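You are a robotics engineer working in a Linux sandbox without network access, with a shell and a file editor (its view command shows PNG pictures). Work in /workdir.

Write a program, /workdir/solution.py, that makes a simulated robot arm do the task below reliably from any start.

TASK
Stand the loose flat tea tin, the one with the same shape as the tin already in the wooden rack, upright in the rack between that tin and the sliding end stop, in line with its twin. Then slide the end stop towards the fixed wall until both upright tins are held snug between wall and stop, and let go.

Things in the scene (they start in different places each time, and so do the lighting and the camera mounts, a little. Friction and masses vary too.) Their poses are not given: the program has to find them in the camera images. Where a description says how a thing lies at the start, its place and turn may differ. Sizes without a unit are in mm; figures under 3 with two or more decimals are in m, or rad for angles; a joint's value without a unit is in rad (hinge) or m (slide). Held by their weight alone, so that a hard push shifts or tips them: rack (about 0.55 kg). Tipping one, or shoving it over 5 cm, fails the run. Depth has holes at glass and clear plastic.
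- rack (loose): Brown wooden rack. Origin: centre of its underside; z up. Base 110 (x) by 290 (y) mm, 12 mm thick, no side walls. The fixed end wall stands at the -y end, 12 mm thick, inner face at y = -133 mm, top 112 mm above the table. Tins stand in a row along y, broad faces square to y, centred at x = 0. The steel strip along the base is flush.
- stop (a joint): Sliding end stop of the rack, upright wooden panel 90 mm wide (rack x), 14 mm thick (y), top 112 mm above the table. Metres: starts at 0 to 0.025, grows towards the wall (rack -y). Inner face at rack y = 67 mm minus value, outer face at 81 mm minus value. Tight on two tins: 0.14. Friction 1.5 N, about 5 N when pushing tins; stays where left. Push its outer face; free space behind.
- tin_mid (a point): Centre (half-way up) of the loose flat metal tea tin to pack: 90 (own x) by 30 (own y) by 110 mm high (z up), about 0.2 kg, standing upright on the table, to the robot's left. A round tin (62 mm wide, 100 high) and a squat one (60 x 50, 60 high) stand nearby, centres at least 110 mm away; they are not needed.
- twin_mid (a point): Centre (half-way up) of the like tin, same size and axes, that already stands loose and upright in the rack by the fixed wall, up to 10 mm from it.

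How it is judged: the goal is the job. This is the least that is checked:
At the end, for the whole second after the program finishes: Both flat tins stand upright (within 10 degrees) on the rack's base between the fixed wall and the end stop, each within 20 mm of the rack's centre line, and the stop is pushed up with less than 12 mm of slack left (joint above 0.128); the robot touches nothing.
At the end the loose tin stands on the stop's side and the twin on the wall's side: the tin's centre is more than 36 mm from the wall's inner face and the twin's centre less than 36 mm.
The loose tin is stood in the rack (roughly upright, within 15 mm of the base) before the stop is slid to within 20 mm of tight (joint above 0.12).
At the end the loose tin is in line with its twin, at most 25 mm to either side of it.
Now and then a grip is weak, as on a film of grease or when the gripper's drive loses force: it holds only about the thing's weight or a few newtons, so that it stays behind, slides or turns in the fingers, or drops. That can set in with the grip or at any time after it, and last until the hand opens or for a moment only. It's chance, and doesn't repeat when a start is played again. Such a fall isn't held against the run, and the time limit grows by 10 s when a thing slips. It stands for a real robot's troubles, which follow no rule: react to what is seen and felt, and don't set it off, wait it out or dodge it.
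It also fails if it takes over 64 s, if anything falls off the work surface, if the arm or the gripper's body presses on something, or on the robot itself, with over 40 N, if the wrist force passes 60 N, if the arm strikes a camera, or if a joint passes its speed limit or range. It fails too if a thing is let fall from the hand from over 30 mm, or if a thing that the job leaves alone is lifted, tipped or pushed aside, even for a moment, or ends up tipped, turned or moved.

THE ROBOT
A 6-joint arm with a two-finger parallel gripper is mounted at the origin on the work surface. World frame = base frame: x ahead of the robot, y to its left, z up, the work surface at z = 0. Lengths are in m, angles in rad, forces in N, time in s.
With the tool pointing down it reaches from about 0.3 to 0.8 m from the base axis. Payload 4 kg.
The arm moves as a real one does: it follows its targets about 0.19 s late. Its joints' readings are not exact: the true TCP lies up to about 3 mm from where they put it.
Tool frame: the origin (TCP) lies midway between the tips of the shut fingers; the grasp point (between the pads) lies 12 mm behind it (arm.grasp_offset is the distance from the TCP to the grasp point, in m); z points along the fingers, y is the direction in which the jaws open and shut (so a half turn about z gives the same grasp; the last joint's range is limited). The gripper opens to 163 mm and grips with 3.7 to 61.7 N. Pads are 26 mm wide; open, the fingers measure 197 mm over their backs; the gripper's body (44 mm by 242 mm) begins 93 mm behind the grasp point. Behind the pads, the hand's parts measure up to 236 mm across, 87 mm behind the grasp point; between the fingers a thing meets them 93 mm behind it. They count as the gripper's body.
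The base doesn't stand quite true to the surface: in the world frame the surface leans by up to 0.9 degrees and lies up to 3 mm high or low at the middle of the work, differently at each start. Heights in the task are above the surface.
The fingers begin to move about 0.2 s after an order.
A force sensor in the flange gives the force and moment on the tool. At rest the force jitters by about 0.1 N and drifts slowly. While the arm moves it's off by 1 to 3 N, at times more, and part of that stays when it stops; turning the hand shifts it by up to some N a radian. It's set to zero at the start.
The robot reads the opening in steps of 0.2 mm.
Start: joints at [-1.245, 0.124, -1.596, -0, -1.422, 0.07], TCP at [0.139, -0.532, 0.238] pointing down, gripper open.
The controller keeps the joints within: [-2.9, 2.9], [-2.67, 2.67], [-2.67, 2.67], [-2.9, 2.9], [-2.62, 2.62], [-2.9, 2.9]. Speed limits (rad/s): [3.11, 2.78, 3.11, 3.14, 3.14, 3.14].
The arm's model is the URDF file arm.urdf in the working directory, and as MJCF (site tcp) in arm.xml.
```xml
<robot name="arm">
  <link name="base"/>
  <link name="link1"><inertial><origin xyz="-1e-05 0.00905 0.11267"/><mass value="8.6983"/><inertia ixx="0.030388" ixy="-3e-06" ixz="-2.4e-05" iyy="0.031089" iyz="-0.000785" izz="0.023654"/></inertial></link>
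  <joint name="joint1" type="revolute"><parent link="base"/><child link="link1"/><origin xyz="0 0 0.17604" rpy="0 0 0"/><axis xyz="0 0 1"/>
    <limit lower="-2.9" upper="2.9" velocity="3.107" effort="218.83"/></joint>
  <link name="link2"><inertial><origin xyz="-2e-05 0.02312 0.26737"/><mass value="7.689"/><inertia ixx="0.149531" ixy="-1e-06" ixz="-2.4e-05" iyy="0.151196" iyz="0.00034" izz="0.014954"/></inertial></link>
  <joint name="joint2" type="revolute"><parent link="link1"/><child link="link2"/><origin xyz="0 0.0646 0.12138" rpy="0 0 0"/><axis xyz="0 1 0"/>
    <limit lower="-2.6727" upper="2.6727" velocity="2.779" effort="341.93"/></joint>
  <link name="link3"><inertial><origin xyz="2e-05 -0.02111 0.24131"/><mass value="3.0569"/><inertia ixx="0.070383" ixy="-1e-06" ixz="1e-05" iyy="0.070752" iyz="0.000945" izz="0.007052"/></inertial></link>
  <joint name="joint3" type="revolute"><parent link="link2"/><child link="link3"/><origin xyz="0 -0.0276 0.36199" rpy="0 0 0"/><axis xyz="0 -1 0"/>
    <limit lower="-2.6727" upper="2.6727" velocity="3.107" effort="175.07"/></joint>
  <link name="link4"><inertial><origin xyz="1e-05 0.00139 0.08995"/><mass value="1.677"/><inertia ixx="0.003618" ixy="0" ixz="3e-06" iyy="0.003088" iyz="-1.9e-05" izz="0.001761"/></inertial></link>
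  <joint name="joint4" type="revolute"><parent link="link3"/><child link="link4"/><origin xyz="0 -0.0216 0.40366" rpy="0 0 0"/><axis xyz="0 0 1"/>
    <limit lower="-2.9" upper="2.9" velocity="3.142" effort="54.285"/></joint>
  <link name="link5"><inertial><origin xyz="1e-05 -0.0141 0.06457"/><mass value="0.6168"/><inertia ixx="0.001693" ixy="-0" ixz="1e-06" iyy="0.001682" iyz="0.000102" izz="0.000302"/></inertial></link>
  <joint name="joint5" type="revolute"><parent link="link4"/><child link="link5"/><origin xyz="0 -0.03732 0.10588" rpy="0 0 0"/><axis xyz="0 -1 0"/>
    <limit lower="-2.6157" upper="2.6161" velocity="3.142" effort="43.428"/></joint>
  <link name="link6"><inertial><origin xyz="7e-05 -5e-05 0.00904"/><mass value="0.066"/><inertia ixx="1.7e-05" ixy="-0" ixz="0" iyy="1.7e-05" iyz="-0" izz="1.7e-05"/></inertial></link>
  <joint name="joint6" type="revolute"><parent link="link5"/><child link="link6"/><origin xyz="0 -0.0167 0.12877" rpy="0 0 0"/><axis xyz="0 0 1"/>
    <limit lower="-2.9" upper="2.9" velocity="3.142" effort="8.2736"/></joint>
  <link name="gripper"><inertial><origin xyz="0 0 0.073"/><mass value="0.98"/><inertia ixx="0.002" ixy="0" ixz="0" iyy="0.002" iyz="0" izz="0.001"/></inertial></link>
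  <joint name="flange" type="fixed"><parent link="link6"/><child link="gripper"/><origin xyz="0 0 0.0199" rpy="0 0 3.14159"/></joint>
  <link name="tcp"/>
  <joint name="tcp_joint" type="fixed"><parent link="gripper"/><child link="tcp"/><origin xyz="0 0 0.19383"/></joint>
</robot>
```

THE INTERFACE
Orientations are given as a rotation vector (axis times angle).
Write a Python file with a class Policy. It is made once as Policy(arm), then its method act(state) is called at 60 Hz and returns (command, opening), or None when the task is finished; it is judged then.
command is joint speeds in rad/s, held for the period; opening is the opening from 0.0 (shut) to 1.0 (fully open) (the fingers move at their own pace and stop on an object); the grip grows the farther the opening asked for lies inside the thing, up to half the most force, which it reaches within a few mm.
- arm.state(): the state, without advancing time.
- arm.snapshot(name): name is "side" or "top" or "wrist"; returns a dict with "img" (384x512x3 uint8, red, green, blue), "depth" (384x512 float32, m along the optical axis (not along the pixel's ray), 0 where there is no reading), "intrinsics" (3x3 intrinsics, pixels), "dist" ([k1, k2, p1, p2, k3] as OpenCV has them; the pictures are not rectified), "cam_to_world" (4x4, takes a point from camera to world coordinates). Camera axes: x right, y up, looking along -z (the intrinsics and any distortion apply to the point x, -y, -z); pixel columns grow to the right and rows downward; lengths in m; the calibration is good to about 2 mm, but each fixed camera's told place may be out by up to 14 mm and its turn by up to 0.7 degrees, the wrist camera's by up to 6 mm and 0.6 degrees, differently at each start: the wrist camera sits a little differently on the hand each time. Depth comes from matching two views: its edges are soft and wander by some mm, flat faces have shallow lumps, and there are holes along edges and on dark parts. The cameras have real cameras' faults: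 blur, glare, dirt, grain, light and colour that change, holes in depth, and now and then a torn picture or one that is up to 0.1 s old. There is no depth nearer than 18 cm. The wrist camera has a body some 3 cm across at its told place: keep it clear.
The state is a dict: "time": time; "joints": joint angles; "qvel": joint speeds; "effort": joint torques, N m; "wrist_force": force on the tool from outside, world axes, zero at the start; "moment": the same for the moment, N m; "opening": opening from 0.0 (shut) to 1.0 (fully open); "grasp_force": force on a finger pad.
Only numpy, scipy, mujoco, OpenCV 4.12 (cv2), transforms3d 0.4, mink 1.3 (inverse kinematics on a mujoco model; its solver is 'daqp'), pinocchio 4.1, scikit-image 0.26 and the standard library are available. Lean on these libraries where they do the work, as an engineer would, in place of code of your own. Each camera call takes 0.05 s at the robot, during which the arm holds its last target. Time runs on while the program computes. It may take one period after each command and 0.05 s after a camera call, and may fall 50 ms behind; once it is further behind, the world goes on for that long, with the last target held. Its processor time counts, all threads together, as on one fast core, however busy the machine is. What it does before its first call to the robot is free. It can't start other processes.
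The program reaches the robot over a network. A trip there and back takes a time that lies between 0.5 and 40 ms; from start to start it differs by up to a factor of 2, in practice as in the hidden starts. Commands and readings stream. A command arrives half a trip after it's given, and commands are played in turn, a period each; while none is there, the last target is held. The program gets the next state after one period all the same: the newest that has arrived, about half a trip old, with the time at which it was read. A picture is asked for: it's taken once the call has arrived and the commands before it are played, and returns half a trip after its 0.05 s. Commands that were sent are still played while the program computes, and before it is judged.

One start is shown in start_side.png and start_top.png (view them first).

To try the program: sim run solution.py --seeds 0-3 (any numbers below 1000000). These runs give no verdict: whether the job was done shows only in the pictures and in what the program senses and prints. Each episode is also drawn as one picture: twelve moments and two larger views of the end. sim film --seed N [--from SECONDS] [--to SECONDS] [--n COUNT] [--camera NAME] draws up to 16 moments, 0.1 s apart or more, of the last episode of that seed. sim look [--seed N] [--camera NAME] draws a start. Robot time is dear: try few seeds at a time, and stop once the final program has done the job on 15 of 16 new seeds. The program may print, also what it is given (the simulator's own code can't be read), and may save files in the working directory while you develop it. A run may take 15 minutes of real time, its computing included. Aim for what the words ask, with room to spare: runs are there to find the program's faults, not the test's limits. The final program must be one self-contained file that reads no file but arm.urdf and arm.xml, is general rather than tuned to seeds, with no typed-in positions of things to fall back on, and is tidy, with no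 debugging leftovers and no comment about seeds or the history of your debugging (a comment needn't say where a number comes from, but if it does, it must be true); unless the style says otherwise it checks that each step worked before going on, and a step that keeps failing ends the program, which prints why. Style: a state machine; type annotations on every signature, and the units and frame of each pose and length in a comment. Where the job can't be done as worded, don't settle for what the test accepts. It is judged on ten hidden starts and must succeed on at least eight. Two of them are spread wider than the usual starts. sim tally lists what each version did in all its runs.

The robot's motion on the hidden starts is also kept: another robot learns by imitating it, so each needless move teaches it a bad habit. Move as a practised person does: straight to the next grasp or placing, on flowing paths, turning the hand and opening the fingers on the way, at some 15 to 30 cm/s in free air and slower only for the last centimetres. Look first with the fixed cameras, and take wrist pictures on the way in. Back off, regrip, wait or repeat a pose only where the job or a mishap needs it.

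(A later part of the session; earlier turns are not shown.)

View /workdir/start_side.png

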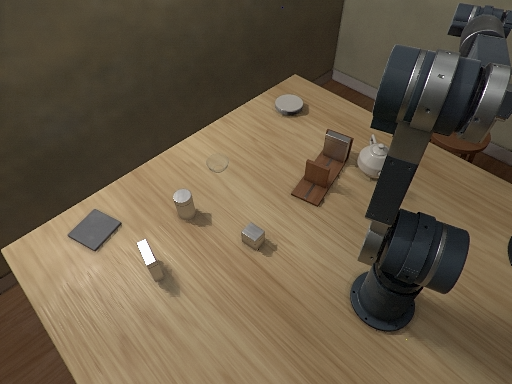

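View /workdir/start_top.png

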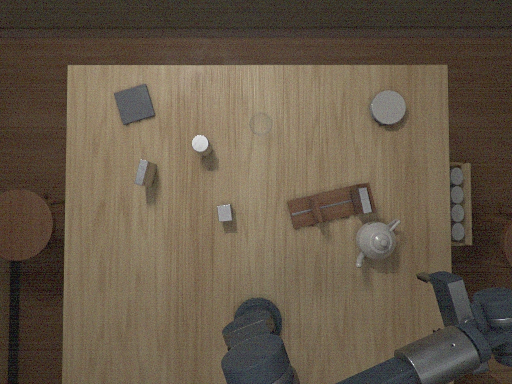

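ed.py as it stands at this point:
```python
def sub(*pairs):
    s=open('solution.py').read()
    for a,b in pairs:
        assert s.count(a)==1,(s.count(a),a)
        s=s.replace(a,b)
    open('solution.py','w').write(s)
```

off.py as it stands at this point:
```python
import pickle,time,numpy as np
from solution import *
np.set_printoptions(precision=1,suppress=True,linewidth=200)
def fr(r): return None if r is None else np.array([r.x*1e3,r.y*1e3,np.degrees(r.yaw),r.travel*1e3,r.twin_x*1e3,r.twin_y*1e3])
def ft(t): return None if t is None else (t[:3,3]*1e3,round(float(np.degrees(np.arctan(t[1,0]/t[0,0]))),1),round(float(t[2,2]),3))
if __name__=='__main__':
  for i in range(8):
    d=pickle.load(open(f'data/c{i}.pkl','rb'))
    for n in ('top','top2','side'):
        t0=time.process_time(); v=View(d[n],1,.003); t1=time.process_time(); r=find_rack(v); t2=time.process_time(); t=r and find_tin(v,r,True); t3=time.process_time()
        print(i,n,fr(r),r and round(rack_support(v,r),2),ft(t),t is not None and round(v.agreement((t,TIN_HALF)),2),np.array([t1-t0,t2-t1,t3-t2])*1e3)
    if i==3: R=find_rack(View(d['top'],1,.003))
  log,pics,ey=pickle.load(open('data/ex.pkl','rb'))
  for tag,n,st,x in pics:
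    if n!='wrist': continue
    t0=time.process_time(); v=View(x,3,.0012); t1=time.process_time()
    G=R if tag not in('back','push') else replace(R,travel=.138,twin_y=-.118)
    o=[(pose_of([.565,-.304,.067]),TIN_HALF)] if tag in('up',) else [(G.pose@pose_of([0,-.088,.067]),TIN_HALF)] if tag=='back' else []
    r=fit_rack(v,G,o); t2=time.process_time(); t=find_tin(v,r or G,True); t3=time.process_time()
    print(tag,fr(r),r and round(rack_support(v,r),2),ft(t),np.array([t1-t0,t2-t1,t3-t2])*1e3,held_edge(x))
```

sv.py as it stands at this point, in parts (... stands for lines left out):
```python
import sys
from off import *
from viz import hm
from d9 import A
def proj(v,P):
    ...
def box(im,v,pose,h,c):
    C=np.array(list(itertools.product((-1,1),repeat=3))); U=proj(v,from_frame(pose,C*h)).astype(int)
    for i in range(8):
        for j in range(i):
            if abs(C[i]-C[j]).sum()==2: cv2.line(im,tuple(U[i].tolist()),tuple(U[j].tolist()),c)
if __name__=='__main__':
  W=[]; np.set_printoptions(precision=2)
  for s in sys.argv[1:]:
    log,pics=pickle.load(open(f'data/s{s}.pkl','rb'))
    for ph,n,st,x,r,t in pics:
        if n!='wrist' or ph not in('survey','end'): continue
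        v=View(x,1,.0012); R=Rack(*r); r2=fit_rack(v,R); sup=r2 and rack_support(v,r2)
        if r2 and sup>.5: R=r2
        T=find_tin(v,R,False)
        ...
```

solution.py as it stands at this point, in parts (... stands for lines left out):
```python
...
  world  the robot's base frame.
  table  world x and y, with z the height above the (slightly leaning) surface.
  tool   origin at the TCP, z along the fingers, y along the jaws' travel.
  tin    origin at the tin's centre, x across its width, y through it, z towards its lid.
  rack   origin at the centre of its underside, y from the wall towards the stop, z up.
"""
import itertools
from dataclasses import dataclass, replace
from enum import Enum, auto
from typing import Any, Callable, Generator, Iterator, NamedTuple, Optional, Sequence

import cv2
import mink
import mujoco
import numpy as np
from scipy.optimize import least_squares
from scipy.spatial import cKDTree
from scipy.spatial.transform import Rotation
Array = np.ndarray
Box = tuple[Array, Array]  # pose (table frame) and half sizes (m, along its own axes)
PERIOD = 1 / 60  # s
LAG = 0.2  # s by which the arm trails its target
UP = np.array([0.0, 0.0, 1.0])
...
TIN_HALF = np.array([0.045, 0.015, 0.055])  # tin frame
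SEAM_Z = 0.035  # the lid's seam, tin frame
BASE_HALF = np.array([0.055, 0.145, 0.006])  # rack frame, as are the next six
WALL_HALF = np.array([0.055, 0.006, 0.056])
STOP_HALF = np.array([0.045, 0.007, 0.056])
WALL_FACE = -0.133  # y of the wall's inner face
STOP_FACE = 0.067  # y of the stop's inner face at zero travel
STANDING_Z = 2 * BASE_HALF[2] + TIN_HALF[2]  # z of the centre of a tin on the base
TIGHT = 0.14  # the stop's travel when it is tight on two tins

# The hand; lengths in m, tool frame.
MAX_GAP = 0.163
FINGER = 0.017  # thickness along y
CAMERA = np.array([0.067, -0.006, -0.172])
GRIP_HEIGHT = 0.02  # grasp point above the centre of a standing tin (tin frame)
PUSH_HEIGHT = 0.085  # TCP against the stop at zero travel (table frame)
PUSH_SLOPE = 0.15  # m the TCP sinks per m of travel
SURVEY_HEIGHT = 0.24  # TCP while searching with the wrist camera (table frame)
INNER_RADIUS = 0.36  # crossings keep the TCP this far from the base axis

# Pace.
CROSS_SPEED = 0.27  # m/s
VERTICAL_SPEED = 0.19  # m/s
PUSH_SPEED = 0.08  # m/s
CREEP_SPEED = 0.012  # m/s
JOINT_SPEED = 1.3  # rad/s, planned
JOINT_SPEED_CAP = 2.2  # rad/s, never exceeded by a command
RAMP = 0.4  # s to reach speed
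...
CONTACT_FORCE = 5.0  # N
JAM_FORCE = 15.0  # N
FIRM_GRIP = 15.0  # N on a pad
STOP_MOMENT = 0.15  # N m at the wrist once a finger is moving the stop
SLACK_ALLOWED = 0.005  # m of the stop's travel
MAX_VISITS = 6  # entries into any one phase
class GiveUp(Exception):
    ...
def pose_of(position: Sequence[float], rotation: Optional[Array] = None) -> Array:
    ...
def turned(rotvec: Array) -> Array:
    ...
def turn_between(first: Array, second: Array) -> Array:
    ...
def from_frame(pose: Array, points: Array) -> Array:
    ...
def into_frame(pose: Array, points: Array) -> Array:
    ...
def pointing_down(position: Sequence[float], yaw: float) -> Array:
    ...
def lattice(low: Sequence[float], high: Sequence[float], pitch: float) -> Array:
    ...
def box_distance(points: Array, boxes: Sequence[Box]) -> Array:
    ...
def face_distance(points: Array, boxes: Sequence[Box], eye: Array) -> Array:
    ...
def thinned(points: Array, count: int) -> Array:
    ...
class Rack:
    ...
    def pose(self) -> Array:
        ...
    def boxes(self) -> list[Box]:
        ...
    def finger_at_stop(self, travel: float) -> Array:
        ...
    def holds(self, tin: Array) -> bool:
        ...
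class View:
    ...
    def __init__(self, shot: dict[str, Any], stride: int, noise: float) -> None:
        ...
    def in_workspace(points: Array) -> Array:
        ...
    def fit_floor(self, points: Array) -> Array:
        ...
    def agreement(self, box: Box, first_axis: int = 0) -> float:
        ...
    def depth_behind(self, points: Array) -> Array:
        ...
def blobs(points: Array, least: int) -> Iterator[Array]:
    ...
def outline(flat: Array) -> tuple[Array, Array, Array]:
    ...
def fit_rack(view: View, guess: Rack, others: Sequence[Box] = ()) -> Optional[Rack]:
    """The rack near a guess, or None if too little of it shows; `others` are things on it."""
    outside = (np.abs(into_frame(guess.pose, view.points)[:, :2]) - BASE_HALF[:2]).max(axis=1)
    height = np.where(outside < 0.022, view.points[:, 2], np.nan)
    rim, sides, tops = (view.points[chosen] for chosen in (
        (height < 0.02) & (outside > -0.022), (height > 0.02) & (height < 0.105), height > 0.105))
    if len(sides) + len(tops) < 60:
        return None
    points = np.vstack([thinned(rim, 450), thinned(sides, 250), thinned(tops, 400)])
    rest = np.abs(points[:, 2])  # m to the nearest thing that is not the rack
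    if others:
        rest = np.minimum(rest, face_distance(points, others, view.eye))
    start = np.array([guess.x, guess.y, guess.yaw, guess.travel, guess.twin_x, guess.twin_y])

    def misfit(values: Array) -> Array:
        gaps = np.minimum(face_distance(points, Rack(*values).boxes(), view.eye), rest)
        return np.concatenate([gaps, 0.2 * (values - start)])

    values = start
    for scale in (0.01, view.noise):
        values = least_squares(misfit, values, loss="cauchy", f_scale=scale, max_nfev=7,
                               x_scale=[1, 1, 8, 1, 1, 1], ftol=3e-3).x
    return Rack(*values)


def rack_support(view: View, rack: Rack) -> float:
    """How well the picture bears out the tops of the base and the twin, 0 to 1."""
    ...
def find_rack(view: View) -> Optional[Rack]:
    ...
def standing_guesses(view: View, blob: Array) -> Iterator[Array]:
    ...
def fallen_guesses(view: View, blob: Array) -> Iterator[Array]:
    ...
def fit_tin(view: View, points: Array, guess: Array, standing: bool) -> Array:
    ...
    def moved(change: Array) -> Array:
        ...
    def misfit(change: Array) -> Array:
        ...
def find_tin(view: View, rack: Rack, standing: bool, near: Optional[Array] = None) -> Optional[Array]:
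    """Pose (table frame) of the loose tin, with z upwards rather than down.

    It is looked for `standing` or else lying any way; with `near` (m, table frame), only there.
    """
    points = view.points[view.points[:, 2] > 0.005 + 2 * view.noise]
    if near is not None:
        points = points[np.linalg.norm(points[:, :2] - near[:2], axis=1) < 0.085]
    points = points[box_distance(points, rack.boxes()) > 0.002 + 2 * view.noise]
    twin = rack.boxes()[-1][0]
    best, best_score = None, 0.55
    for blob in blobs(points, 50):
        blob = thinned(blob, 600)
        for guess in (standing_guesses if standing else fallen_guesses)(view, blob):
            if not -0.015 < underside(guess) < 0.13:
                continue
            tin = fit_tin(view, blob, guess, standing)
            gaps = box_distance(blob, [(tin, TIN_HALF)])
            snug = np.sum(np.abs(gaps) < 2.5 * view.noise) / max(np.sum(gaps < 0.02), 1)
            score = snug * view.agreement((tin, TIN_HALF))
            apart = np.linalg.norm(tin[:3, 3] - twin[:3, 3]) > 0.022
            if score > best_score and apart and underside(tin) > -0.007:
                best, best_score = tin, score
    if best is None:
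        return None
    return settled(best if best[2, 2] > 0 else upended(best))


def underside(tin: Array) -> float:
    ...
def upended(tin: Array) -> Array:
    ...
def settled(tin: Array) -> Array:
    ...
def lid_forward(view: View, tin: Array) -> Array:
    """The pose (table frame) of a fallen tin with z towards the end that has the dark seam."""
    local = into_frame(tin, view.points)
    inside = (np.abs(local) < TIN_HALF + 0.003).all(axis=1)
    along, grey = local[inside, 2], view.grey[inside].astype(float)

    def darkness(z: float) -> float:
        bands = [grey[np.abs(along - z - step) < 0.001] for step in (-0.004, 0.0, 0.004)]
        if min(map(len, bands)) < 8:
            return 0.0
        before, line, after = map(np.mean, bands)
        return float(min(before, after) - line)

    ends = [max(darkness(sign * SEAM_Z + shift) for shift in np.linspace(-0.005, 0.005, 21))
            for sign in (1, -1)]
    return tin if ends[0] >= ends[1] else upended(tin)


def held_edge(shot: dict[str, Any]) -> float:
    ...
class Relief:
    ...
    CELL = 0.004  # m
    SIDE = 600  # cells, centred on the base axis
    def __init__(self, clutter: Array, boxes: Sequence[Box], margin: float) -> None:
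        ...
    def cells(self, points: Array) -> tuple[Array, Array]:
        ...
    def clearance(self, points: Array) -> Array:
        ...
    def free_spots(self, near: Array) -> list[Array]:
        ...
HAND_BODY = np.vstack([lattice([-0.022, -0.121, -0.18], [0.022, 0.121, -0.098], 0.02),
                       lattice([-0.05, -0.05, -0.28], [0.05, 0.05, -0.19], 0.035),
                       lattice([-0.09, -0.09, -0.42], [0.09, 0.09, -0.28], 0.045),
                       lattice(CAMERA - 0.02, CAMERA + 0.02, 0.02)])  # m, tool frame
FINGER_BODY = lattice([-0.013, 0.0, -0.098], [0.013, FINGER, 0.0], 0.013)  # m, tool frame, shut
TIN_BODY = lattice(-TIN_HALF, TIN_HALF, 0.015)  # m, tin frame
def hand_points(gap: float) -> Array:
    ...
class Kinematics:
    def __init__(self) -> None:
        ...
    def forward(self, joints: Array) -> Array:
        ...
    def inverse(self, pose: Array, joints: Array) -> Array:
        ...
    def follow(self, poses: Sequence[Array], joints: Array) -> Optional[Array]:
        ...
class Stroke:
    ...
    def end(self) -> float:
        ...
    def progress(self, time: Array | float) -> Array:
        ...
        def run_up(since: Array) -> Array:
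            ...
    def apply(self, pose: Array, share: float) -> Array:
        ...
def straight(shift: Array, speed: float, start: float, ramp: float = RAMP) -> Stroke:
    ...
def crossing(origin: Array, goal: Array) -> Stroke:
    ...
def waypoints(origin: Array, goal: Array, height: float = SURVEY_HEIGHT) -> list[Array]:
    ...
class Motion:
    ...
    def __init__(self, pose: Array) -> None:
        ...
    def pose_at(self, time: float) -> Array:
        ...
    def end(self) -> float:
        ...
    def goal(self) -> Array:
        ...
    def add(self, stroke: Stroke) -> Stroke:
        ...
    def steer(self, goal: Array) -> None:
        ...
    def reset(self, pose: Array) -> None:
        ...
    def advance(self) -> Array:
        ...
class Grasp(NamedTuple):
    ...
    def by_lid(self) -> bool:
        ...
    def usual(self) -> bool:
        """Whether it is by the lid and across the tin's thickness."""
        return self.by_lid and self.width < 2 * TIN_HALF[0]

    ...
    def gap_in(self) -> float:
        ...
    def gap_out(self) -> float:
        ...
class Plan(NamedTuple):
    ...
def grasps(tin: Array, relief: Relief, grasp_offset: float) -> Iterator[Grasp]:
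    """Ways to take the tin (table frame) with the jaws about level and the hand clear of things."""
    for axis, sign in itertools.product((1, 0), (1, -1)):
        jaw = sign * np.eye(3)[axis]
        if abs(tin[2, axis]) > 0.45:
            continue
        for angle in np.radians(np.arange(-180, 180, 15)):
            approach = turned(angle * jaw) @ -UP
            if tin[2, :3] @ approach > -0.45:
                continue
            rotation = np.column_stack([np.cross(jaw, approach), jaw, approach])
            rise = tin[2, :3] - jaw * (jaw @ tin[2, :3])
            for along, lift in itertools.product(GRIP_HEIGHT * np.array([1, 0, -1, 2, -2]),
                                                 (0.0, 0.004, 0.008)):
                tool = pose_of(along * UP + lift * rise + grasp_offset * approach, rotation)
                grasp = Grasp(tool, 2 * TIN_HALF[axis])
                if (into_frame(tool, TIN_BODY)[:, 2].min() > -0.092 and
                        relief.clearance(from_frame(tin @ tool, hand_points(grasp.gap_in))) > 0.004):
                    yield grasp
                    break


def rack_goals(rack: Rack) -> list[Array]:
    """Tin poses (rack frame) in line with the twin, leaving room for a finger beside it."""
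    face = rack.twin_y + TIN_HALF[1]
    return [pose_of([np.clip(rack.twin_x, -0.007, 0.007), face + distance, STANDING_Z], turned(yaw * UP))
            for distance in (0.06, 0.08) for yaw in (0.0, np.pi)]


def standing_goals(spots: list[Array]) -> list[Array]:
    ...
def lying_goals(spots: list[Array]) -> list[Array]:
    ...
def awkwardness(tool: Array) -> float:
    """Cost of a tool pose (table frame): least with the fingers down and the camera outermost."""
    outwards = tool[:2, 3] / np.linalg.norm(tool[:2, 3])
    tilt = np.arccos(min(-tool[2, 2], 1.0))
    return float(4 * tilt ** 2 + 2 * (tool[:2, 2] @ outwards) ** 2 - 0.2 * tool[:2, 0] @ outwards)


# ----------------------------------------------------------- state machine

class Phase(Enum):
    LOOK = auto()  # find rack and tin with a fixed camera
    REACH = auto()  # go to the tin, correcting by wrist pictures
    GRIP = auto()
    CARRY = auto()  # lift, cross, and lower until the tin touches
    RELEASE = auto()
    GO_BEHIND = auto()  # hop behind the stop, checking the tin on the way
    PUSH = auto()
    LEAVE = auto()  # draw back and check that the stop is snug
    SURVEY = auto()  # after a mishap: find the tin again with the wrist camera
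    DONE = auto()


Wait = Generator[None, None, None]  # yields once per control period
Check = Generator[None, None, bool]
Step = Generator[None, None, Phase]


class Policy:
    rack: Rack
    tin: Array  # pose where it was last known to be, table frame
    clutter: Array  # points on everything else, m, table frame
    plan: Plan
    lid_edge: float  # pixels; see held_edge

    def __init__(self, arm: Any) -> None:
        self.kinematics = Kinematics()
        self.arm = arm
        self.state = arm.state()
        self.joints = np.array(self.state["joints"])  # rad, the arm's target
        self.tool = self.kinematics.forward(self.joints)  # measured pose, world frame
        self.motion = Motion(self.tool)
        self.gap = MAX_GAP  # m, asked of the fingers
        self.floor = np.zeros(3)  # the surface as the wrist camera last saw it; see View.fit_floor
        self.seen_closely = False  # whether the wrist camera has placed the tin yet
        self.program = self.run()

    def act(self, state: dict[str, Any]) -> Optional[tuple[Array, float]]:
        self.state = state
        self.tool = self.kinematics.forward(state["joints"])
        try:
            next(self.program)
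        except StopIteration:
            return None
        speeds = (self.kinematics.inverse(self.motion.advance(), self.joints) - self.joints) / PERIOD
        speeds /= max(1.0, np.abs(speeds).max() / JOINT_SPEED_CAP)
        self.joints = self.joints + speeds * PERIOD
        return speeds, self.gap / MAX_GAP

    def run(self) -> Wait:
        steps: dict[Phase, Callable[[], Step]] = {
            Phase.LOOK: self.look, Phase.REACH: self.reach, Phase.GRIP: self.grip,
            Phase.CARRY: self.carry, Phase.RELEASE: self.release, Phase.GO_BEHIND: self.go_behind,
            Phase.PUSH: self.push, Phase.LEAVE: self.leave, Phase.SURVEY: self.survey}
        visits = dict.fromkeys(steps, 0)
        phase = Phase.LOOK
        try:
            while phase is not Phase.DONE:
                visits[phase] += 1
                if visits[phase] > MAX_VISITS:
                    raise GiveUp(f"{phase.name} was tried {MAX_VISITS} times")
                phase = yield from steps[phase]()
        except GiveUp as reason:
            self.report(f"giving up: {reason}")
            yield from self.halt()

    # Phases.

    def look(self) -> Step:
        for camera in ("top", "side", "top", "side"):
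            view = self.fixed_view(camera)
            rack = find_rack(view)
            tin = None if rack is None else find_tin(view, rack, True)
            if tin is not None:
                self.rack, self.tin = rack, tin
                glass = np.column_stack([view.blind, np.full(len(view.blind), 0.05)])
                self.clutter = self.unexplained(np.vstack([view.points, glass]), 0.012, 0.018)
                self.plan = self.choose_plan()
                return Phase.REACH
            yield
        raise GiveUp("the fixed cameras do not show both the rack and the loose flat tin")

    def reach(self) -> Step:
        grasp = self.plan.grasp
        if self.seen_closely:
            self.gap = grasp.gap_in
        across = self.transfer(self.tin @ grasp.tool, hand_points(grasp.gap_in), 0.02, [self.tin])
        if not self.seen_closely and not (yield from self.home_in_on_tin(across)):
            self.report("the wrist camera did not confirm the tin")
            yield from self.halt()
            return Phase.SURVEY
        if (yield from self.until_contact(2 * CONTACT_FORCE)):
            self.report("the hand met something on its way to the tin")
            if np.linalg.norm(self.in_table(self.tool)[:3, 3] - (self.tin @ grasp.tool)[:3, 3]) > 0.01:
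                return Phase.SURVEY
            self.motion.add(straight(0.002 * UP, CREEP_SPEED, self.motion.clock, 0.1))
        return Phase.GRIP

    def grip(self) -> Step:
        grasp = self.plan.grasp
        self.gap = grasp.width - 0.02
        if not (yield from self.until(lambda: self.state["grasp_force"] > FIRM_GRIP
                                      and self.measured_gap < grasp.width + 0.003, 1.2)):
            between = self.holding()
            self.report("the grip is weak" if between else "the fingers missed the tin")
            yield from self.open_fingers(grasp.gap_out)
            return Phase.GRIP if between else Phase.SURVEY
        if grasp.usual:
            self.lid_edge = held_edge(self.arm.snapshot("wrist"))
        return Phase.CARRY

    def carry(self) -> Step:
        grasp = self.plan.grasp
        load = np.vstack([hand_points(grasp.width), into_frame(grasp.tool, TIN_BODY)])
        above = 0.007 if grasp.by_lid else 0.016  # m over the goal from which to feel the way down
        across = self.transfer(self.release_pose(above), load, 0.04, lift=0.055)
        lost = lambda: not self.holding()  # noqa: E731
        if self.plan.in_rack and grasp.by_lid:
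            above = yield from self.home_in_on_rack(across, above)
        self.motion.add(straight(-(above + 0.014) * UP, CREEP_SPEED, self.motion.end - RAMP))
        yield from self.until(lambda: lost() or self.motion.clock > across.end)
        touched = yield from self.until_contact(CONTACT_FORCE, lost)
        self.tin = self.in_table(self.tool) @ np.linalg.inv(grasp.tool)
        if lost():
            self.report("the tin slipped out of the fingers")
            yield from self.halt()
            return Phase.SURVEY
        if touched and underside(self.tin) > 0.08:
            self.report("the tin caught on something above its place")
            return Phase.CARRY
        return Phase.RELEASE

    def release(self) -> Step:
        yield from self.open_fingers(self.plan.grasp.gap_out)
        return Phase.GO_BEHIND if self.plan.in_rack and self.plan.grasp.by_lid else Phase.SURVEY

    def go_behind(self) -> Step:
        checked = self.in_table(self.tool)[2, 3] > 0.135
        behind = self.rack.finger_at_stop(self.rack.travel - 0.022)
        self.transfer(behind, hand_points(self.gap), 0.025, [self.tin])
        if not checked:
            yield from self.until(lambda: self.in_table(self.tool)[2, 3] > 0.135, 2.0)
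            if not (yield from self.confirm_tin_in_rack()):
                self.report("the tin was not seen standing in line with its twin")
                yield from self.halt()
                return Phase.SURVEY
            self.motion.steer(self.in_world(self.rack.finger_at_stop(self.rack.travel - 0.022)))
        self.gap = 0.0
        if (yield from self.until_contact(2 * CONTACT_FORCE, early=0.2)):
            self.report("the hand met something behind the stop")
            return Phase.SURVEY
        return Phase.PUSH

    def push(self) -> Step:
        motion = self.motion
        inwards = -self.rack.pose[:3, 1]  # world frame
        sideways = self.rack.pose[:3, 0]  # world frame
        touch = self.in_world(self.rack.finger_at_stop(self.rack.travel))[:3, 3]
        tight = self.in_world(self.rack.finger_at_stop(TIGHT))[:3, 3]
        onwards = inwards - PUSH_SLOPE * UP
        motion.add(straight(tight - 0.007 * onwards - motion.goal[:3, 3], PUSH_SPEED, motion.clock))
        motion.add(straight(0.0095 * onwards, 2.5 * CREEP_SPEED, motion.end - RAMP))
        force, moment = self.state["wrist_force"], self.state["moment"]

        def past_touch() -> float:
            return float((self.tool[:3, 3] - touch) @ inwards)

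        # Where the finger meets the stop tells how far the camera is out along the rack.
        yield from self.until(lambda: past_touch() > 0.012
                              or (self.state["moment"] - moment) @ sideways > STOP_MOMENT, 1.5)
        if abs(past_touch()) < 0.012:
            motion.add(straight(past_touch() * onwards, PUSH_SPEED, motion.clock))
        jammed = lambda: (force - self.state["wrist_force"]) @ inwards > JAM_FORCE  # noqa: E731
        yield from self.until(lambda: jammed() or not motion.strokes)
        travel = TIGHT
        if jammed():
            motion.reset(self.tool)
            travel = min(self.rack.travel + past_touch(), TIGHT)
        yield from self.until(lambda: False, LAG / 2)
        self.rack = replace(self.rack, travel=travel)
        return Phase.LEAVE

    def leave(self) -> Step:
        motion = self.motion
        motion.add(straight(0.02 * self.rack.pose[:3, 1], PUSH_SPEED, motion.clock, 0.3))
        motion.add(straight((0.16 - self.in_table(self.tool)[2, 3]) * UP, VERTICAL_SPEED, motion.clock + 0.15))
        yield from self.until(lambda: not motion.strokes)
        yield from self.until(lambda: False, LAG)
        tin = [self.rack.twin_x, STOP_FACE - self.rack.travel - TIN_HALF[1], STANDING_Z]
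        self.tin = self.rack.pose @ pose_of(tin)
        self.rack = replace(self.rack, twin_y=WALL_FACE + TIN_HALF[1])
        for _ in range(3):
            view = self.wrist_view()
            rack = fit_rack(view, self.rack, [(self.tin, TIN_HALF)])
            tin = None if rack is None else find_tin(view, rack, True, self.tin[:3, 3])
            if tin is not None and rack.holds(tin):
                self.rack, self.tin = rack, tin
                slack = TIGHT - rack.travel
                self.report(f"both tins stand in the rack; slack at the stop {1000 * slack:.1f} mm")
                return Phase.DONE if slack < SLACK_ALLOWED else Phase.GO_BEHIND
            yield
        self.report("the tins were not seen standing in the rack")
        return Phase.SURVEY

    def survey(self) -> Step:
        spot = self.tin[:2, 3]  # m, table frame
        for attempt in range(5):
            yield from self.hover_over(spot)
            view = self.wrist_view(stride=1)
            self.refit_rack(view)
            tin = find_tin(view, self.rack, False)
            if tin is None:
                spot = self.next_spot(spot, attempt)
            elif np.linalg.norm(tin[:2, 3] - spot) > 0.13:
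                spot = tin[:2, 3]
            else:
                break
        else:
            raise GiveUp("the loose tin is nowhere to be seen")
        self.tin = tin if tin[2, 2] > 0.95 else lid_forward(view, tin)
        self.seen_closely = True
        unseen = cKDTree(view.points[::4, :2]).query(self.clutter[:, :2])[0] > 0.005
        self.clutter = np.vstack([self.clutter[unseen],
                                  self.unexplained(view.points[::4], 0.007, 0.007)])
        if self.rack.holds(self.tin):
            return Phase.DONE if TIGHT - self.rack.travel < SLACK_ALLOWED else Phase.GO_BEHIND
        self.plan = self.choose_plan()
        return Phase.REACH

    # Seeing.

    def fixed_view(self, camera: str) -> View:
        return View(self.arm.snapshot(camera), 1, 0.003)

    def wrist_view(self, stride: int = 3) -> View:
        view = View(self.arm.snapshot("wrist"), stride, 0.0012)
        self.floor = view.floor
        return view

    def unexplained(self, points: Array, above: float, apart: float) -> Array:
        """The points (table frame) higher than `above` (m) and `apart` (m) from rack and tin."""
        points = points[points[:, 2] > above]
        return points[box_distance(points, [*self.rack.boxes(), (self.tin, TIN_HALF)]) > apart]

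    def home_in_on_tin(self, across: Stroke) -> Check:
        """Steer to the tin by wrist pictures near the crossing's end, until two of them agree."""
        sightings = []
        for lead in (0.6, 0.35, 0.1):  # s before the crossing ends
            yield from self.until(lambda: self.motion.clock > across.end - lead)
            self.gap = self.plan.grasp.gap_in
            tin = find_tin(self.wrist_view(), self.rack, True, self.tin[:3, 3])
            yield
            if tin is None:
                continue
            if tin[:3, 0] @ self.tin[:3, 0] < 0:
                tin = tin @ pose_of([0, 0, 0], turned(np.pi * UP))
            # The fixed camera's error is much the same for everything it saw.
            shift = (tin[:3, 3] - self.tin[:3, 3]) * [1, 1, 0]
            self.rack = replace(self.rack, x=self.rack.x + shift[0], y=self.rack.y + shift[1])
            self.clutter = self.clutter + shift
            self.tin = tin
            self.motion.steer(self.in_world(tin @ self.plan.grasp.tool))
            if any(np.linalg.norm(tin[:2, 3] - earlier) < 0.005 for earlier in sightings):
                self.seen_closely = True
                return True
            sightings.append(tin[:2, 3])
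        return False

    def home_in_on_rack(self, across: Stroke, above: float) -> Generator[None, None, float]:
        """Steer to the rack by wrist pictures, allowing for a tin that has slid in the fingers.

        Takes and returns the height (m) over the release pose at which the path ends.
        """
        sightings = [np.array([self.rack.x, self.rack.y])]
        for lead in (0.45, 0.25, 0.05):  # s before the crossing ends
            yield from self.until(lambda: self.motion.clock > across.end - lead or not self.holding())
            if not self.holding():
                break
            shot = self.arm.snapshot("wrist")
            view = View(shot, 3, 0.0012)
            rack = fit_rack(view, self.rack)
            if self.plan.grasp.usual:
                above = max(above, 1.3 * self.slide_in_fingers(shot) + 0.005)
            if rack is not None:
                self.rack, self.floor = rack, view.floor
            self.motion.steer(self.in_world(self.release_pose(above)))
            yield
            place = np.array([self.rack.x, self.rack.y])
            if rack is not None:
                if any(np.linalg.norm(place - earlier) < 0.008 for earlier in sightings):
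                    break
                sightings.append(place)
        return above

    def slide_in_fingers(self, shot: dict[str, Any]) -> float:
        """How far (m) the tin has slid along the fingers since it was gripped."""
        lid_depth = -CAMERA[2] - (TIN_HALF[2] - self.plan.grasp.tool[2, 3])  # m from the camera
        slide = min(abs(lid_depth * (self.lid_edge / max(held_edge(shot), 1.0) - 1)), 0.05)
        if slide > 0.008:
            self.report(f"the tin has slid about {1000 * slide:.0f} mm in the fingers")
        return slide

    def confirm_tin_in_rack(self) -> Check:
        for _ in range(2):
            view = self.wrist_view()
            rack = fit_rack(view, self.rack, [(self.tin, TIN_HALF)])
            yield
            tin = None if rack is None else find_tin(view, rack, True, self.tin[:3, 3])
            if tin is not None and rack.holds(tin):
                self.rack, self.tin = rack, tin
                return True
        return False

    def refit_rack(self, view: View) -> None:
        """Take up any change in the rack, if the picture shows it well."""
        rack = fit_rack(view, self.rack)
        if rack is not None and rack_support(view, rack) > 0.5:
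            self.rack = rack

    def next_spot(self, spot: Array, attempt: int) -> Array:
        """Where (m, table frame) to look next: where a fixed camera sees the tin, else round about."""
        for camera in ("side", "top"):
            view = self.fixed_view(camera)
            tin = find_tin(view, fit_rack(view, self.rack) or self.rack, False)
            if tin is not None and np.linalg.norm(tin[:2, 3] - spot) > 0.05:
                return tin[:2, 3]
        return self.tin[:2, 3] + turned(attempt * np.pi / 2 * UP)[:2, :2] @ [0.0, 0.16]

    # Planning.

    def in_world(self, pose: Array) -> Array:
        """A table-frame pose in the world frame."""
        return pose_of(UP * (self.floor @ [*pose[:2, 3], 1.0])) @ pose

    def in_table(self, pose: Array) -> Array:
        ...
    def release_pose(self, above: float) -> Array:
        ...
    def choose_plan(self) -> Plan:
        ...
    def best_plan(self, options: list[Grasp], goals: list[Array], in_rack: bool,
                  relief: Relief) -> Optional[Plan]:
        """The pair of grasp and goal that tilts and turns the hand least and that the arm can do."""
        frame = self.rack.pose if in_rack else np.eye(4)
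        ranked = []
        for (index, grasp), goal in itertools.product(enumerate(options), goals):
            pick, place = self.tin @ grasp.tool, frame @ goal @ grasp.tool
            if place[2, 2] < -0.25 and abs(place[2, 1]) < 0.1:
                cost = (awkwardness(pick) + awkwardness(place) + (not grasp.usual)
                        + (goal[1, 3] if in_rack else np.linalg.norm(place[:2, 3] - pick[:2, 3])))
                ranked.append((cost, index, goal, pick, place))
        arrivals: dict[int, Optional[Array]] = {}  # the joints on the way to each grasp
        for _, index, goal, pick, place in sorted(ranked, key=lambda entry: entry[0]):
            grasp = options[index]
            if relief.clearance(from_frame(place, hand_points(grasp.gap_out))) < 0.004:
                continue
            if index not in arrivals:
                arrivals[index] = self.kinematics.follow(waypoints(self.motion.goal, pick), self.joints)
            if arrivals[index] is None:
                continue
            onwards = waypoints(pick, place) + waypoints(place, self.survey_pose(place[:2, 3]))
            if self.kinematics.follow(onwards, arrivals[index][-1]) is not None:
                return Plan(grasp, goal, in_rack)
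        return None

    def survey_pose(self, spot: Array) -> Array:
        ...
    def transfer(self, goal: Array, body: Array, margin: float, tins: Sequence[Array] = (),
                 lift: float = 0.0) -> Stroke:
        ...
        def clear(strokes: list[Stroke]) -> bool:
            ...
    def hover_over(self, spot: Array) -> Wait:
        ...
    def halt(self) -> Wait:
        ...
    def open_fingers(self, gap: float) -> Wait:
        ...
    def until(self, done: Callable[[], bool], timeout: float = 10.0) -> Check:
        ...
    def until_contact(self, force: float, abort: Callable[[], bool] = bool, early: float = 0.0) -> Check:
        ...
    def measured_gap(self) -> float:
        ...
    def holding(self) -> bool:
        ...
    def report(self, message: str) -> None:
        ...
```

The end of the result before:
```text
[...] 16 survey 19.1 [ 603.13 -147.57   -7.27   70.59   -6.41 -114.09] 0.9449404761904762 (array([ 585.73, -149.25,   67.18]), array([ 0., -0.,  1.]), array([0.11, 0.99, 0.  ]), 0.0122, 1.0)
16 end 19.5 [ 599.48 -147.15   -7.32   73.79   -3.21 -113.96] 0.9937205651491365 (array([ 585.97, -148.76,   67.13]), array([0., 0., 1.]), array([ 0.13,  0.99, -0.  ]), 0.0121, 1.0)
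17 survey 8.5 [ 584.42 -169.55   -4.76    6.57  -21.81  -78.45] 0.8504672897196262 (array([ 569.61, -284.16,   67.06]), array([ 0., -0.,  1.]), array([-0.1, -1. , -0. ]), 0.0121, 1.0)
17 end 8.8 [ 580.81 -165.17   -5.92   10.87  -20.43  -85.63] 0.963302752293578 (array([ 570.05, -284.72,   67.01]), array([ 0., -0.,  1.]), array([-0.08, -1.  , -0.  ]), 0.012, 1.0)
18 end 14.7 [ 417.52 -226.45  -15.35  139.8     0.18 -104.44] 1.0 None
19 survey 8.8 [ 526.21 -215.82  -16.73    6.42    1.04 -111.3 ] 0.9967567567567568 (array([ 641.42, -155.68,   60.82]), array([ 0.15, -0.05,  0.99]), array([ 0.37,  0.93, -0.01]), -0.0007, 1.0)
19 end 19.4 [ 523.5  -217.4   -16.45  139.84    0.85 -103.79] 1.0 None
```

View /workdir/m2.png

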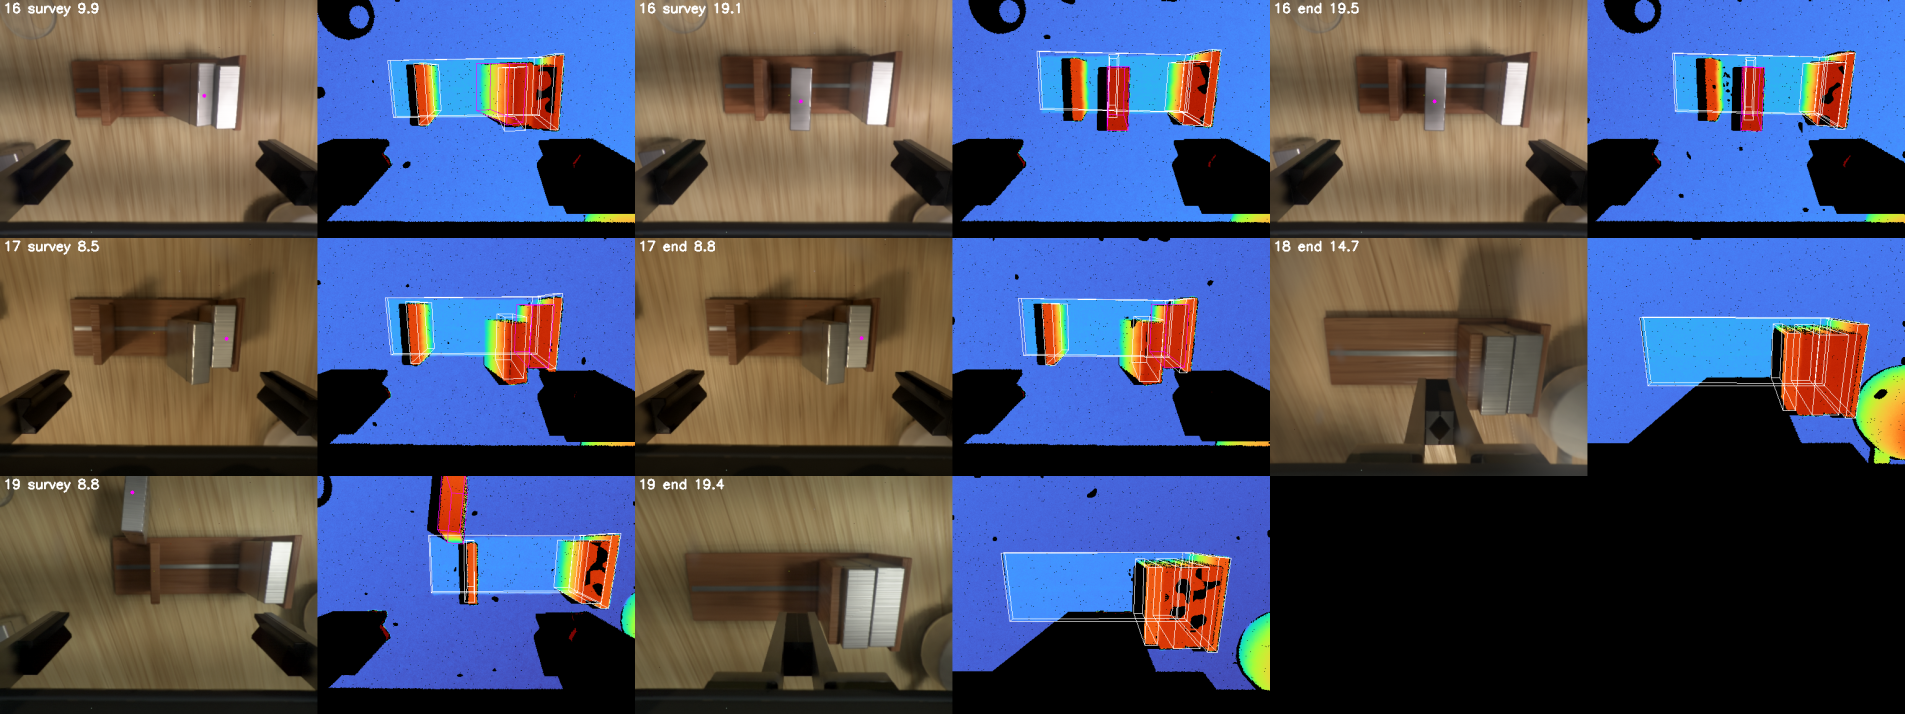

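```bash
cd /workdir; python - <<'E'
from ed import sub
s=open('solution.py').read()
a=s.index('    def refit_rack('); b=s.index('    # Planning.')
c=s.index('    def survey(self)'); d=s.index('        self.tin = tin if tin[2, 2] > 0.95')
e=s.index('            rise = tin[2, :3] - jaw'); f=s.index('                grasp = Grasp(tool')
sub((s[a:b],'''    def find_tin_anyhow(self, view: View) -> Optional[Array]:
        """The tin's pose (table frame) after a mishap; also takes up any change in the rack."""
        tin = find_tin(view, self.rack, False)
        rack = fit_rack(view, self.rack, [] if tin is None else [(tin, TIN_HALF)])
        if rack is None or rack_support(view, rack) < 0.5:
            return tin
        self.rack = rack
        return find_tin(view, rack, False)

    def next_spot(self, tried: list[Array]) -> Array:
        """Where (m, table frame) to look next: where a fixed camera sees something new."""
        known = cKDTree(self.clutter[self.clutter[:, 2] > 0.03, :2])
        spots = []
        for camera in ("side", "top"):
            points = self.fixed_view(camera).points
            points = points[(points[:, 2] > 0.02) & (points[:, 2] < 0.13)]
            new = (box_distance(points, self.rack.boxes()) > 0.03) & (known.query(points[:, :2])[0] > 0.03)
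            spots += [np.median(blob[:, :2], axis=0) for blob in blobs(points[new], 40)]
        spots.sort(key=lambda spot: np.linalg.norm(spot - tried[0]))
        spots += [tried[0] + step for step in ([0, 0.15], [0, -0.15], [-0.15, 0], [0.15, 0])]
        return next((spot for spot in spots if np.linalg.norm(tried - spot, axis=1).min() > 0.06), tried[0])

'''),
(s[c:d],'''    def survey(self) -> Step:
        spots = [self.tin[:2, 3]]  # m, table frame
        for _ in range(6):
            yield from self.hover_over(spots[-1])
            view = self.wrist_view(stride=1)
            tin = self.find_tin_anyhow(view)
            if tin is not None and np.linalg.norm(tin[:2, 3] - spots[-1]) < 0.13:
                break
            spots.append(self.next_spot(spots) if tin is None else tin[:2, 3])
        else:
            raise GiveUp("the loose tin is nowhere to be seen")
'''),
(s[e:f],'''            sideways = np.eye(3)[1 - axis] * TIN_HALF[1 - axis]
            for along, aside in itertools.product((1, 0, -1, 2, -2), (0.0, 0.25, -0.25, 0.5, -0.5)):
                centre = along * GRIP_HEIGHT * UP + aside * sideways
                tool = pose_of(centre + grasp_offset * approach, rotation)
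'''),
('''        """Whether it is by the lid and across the tin's thickness."""
        return self.by_lid and self.width < 2 * TIN_HALF[0]''','''        """Whether it is by the middle of the lid and across the tin's thickness."""
        return self.by_lid and self.width < 2 * TIN_HALF[0] and abs(self.tool[0, 3]) < 0.001'''),
('''    values = start
    for scale in (0.01, view.noise):
        values = least_squares(misfit, values, loss="cauchy", f_scale=scale, max_nfev=7,
                               x_scale=[1, 1, 8, 1, 1, 1], ftol=3e-3).x''','''    values = start
    for loss, scale in (("arctan", 0.016), ("cauchy", view.noise)):
        values = least_squares(misfit, values, bounds=(low, high), loss=loss, f_scale=scale,
                               x_scale=[1, 1, 8, 1, 1, 1], max_nfev=8, ftol=3e-3).x'''),
('''    start = np.array([guess.x, guess.y, guess.yaw, guess.travel, guess.twin_x, guess.twin_y])
''','''    low = np.array([-np.inf, -np.inf, -np.inf, -0.005, -0.02, -0.121])
    high = np.array([np.inf, np.inf, np.inf, TIGHT + 0.005, 0.02, -0.103])
    start = np.clip(astuple(guess), low + 0.002, high - 0.002)
'''),
("from dataclasses import dataclass, replace","from dataclasses import astuple, dataclass, replace"),
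('''        for guess in (standing_guesses if standing else fallen_guesses)(view, blob):''','''        for guess in itertools.chain(standing_guesses(view, blob),
                                     () if standing else fallen_guesses(view, blob)):'''),
('''    """Tin poses (rack frame) in line with the twin, leaving room for a finger beside it."""
    face = rack.twin_y + TIN_HALF[1]
    return [pose_of([np.clip(rack.twin_x, -0.007, 0.007), face + distance, STANDING_Z], turned(yaw * UP))
            for distance in (0.06, 0.08) for yaw in (0.0, np.pi)]''','''    """Tin poses (rack frame) in line with the twin and clear of it and of the stop."""
    x = np.clip(rack.twin_x, -0.007, 0.007)
    return [pose_of([x, y, STANDING_Z], turned(yaw * UP))
            for y in rack.twin_y + BESIDE_TWIN + np.array([0.0, 0.02, -0.028]) for yaw in (0.0, np.pi)
            if y < STOP_FACE - rack.travel - 2 * TIN_HALF[1]]'''),
("GRIP_HEIGHT = 0.02 ","BESIDE_TWIN = 0.075  # between the tins' centres (rack y) at set-down: room for a finger\nGRIP_HEIGHT = 0.02 "),
('''                cost = (awkwardness(pick) + awkwardness(place) + (not grasp.usual)
                        + (goal[1, 3] if in_rack else np.linalg.norm(place[:2, 3] - pick[:2, 3])))''',
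'''                detour = (abs(goal[1, 3] - self.rack.twin_y - BESIDE_TWIN) if in_rack
                          else np.linalg.norm(place[:2, 3] - pick[:2, 3]))
                cost = awkwardness(pick) + awkwardness(place) + (not grasp.usual) + detour'''),
("return tin if ends[0] >= ends[1] else","return tin if ends[0] + 3 * tin[2, 2] >= ends[1] else"),
('''            if tin is not None and rack.holds(tin):
                self.rack, self.tin = rack, tin
                slack''','''            if tin is not None and rack.holds(tin) and rack_support(view, rack) > 0.5:
                self.rack, self.tin = rack, tin
                slack'''),
)
s=open('sv.py').read()
s=s.replace("""r2=fit_rack(v,R); sup=r2 and rack_support(v,r2)
        if r2 and sup>.5: R=r2
        T=find_tin(v,R,False)""","""P=Policy.__new__(Policy); P.rack=R; T=P.find_tin_anyhow(v); R=P.rack; sup=rack_support(v,R)""")
open('sv.py','w').write(s)
E
OMP_NUM_THREADS=1 python off.py | cut -c1-140;  python sv.py 16 17 18 19 13 14 15; OMP_NUM_THREADS=1 python tp.py 0 150 | grep -E "FAIL|time"
```

```text
0 top [ 535.7 -174.3  -17.6   24.1    8.1 -111.8] 0.95 (array([617.5, 280.5,  54.3]), 50.5, 1.0) 0.88 [26.2 19.8 11.8]
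0 top2 [ 537.  -173.2  -16.6   24.     5.7 -113.4] 0.95 (array([615.5, 281.5,  53.9]), 50.8, 1.0) 0.91 [23.5 20.7 11.2]
0 side [ 526.1 -173.8  -17.    20.     4.3 -112.6] 0.95 (array([604.2, 280.2,  55.2]), 52.1, 1.0) 0.94 [22.8 20.4 12.7]
1 top [ 530.5 -206.3   16.4   12.5   -5.4 -112.3] 1.0 (array([534.8,  78.8,  54.6]), -19.6, 1.0) 0.82 [22.7 21.7 12.1]
1 top2 [ 529.6 -209.8   18.3   10.7   -5.8 -108.9] 0.99 (array([535.5,  78.8,  53.5]), -26.3, 1.0) 0.71 [21.8 24.  12.5]
1 side [ 537.9 -233.    14.6    8.9    0.9 -112.7] 0.94 (array([537.2,  49. ,  54.8]), -23.9, 1.0) 0.86 [22.4 18.5 10.7]
2 top [ 624.6 -203.   -14.7   16.8    4.2 -116.8] 0.94 (array([627.6, 177.8,  53.2]), -1.4, 1.0) 1.0 [22.  19.  10.1]
2 top2 [ 625.9 -204.6  -14.3   16.8    0.9 -115.4] 0.98 (array([627.3, 179.1,  53.3]), 0.2, 1.0) 0.97 [23.7 20.  10.2]
2 side [ 632.3 -190.7  -12.9   16.2   -2.  -114. ] 0.98 (array([630.8, 189.7,  54.6]), -0.2, 1.0) 0.89 [22.3 19.9 17.8]
3 top [ 564.  -274.3    2.6    2.4   -1.4 -112.9] 1.0 (array([563.5, 289.9,  54.4]), 2.2, 1.0) 1.0 [22.8 19.8 11.4]
3 top2 [ 565.8 -272.3    3.6    4.7   -3.8 -114.2] 0.98 (array([563.2, 290.8,  53.9]), 1.9, 1.0) 0.94 [22.6 19.7 11.1]
3 side [ 565.4 -264.1    2.5    1.6   -2.5 -111.7] 0.93 (array([562.5, 298.1,  55.1]), 0.9, 1.0) 0.98 [22.3 25.5 11.2]
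4 top [ 549.4 -244.   -13.    19.    -1.8 -110.4] 0.95 (array([631.2, 131.8,  52.5]), 1.9, 1.0) 0.94 [27.5 20.2 11. ]
4 top2 [ 548.2 -242.9  -13.2   20.3   -0.8 -111.9] 0.95 (array([630.9, 130.8,  53.5]), 1.3, 1.0) 0.98 [23.8 19.9 12.2]
4 side [ 562.6 -247.6  -13.2   17.2   -0.9 -112.6] 0.94 (array([636.4, 126.9,  55.4]), -1.7, 1.0) 0.88 [22.6 22.1 11.3]
5 top [ 495.3  -90.    -8.2    3.9    2.6 -113.7] 0.95 (array([483. , 421.5,  53.4]), -8.5, 1.0) 0.82 [22.5 45.1 14.5]
5 top2 [ 495.7  -90.    -9.5    7.5    3.5 -115.3] 0.98 (array([484.2, 422. ,  53.3]), -7.7, 1.0) 0.91 [22.5 44.2 14. ]
5 side [ 500.5  -85.8   -7.3    6.6   -1.5 -116.1] 0.99 (array([476.2, 419. ,  56.2]), -8.9, 1.0) 0.85 [22.2 42.7  9.1]
6 top [ 518.4 -237.    -5.6   25.2    0.5 -110.3] 0.94 (array([556.5,  86.5,  53.1]), -21.6, 1.0) 0.82 [22.4 20.  10.7]
6 top2 [ 519.4 -237.6   -4.1   25.7    0.5 -109.2] 1.0 (array([561.3,  83.1,  53.9]), -19.3, 1.0) 0.83 [22.4 22.9 12.4]
6 side [ 521.6 -223.2   -5.3   25.3    5.4 -110.4] 0.95 (array([561.4,  99.6,  53. ]), -17.6, 1.0) 0.93 [22.7 22.8 15.7]
7 top [ 654.9 -132.2   -9.5   11.5    5.4 -116.1] 0.99 (array([546.5,  64.7,  55.1]), -36.6, 1.0) 0.86 [23.8 43.7 11.7]
7 top2 [ 654.7 -132.4   -9.8   10.7    6.6 -115.5] 0.98 (array([543.1,  63.9,  54.6]), -36.6, 1.0) 0.85 [23.4 48.3 11.7]
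7 side [ 658.1 -122.1  -10.6    5.5    7.4 -115.8] 0.88 (array([540.6,  73.3,  51. ]), -35.5, 1.0) 0.91 [22.6 39.1 10.9]
fly None None None [4.6 0.8 3.4] 0.0
fly [ 560.4 -266.     2.4    2.3   -1.4 -112.9] 0.0 None [ 4.1 13.   7. ] 0.0
fly None None None [4.  0.8 2.3] 0.0
fly None None None [4.  0.8 1.8] 0.0
fly None None (array([558.4, 298. ,  54.9]), 0.8, 1.0) [4.  0.7 9. ] 0.0
fly None None (array([558.8, 298.9,  54.9]), 1.1, 1.0) [4.  0.7 8.1] 0.0
above None None (array([556.7, 298.8,  54.9]), 0.7, 1.0) [4.  0.7 8.6] 0.0
down None None None [4.  0.5 2. ] 58.5
grip None None None [4.1 0.6 1.9] 56.4
lift None None None [4.  0.6 3.5] 56.3
carry [ 559.  -265.4    2.5    2.6   -0.7 -113.2] 0.0 None [ 3.9 14.4  1.1] 56.8
touch [ 559.2 -265.8    2.4    2.5   -0.7 -113.1] 0.0 None [ 4.  13.1  1.4] 57.0
open [ 559.3 -266.     2.4    2.3   -0.4 -112.8] 0.0 None [ 4.1 11.6  1.3] 58.2
up [ 559.1 -265.7    2.4    2.4   -0.9 -113. ] 1.0 (array([ 563.3, -303.7,   66.9]), 3.4, 1.0) [ 4.1 14.6  6.3] 0.0
over [ 552.3 -156.7    3.6    2.4   -6.3 -121. ] 0.0 (array([ 564.2, -309.6,   66.9]), 8.7, 1.0) [ 4.2 24.3  9.6] 0.0
over [ 558.8 -267.6    2.4    0.6   -1.4 -112.9] 0.0 None [ 4.4 12.2  3. ] 0.0
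push [ 562.5 -274.8    2.6  143.    -0.8 -107.4] 0.0 None [ 4.1 15.8  1.7] 0.0
back [ 561.8 -274.6    2.7  136.6   -0.5 -117.1] 1.0 (array([ 567.9, -359.5,   66.9]), 2.3, 1.0) [ 4.  11.7  7. ] 0.0
16 survey 9.9 [ 598.6  -148.19   -5.51   15.47   -5.78 -117.68] 1.0 (array([ 591.43, -213.19,   68.24]), array([-0.05, -0.43,  0.9 ]), array([0.1 , 0.9 , 0.43]), 0.0121, 0.99)
16 survey 19.1 [ 599.33 -148.46   -5.76   15.81   -2.76 -105.73] 0.8737864077669902 (array([ 586.07, -148.72,   67.1 ]), array([0., 0., 1.]), array([-0.12, -0.99,  0.  ]), 0.0121, 1.0)
16 end 19.5 [ 599.67 -147.53   -7.22   16.13   -2.36 -113.56] 0.9952380952380953 (array([ 586.1 , -148.74,   67.05]), array([0., 0., 1.]), array([-0.13, -0.99,  0.  ]), 0.0121, 1.0)
17 survey 8.5 [ 580.53 -170.44   -5.2     5.81   -0.12 -114.36] 0.9969325153374233 (array([ 547.46, -236.58,   69.  ]), array([-0.03, -0.3 ,  0.95]), array([-0.09, -0.95, -0.3 ]), 0.012, 1.0)
17 end 8.8 [ 582.2  -142.99   -5.28   33.12  -20.   -103.61] 0.7981651376146789 (array([ 570.22, -284.48,   66.92]), array([-0., -0.,  1.]), array([-0.1 , -0.99, -0.  ]), 0.0119, 1.0)
18 end 14.7 [ 417.55 -226.49  -15.38  139.74    0.85 -118.02] 1.0 (array([ 393.45, -311.2 ,   67.  ]), array([-0., -0.,  1.]), array([-0.27, -0.96, -0.  ]), 0.012, 1.0)
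19 survey 8.8 [ 525.12 -215.35  -16.7     8.79    0.69 -111.45] 1.0 (array([ 641.33, -155.63,   60.83]), array([ 0.15, -0.04,  0.99]), array([ 0.37,  0.93, -0.01]), -0.0007, 1.0)
19 end 19.4 [ 523.5  -217.5   -16.4   139.68    1.37 -116.81] 1.0 (array([ 498.26, -301.81,   66.73]), array([-0., -0.,  1.]), array([-0.28, -0.96, -0.  ]), 0.0117, 1.0)
13 survey 8.1 [ 695.26 -103.77   -8.66    2.06    2.55 -112.14] 1.0 (array([574.67,  16.29,  15.18]), array([-0.84,  0.55, -0.  ]), array([ 0.,  0., -1.]), 0.0002, 1.0)
13 survey 9.3 [ 695.7  -103.96   -8.61    1.93    1.54 -112.01] 0.0 (array([573.98,  15.88,  15.13]), array([-0.84,  0.54,  0.  ]), array([-0., -0., -1.]), 0.0001, 1.0)
13 survey 17.2 [ 695.7  -103.96   -8.61    1.93    1.54 -112.01] 0.0 (array([434.1 ,  77.9 ,  55.13]), array([0., 0., 1.]), array([-0.01, -1.  ,  0.  ]), 0.0001, 1.0)
13 end 28.0 [ 694.34 -105.61   -8.71  140.06    2.7  -118.57] 1.0 (array([ 679.05, -193.  ,   67.21]), array([-0.,  0.,  1.]), array([-0.15, -0.99,  0.  ]), 0.0122, 1.0)
14 survey 8.0 [ 505.64 -264.38   11.99   18.84    3.56 -111.52] 0.0 (array([503.19, 209.65,  15.11]), array([-0.2 , -0.98, -0.  ]), array([-0., -0.,  1.]), 0.0001, 1.0)
14 survey 17.1 [ 505.64 -264.38   11.99   18.84    3.56 -111.52] 0.0 (array([467.06, 373.64,  55.22]), array([-0.,  0.,  1.]), array([-0.72,  0.7 , -0.  ]), 0.0002, 1.0)
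14 end 29.0 [ 503.5  -270.81   11.59  139.58    0.73 -116.4 ] 1.0 (array([ 520.56, -357.24,   67.09]), array([-0., -0.,  1.]), array([-0.2 ,  0.98, -0.  ]), 0.0121, 1.0)
15 survey 7.4 [ 599.66 -170.54  -14.45   17.7    -2.56 -111.95] 0.0 (array([537.75,  26.61,  15.06]), array([ 0.44, -0.9 , -0.  ]), array([ 0.,  0., -1.]), 0.0001, 1.0)
15 survey 17.1 [ 598.47 -173.49  -17.2    13.71   -3.49 -110.13] 1.0 (array([ 592.58, -182.93,   66.94]), array([-0.,  0.,  1.]), array([-0.25, -0.97,  0.  ]), 0.0119, 1.0)
15 end 22.1 [ 599.2  -174.17  -17.67  140.04   -1.98 -117.9 ] 1.0 (array([ 569.19, -257.53,   67.03]), array([0., 0., 1.]), array([-0.3 , -0.95,  0.  ]), 0.012, 1.0)
10 flat ['FAIL'] [505.5  58.4  15. ] [1.  0.1 0. ] [-112.1  197.3   15. ]
7 flat ['FAIL'] [576.1  69.9  15. ] [1.  0.1 0. ] [-111.2  186.2   15. ]
('flat', 'FAIL') 2
time [0.  0.1 0.2]
```

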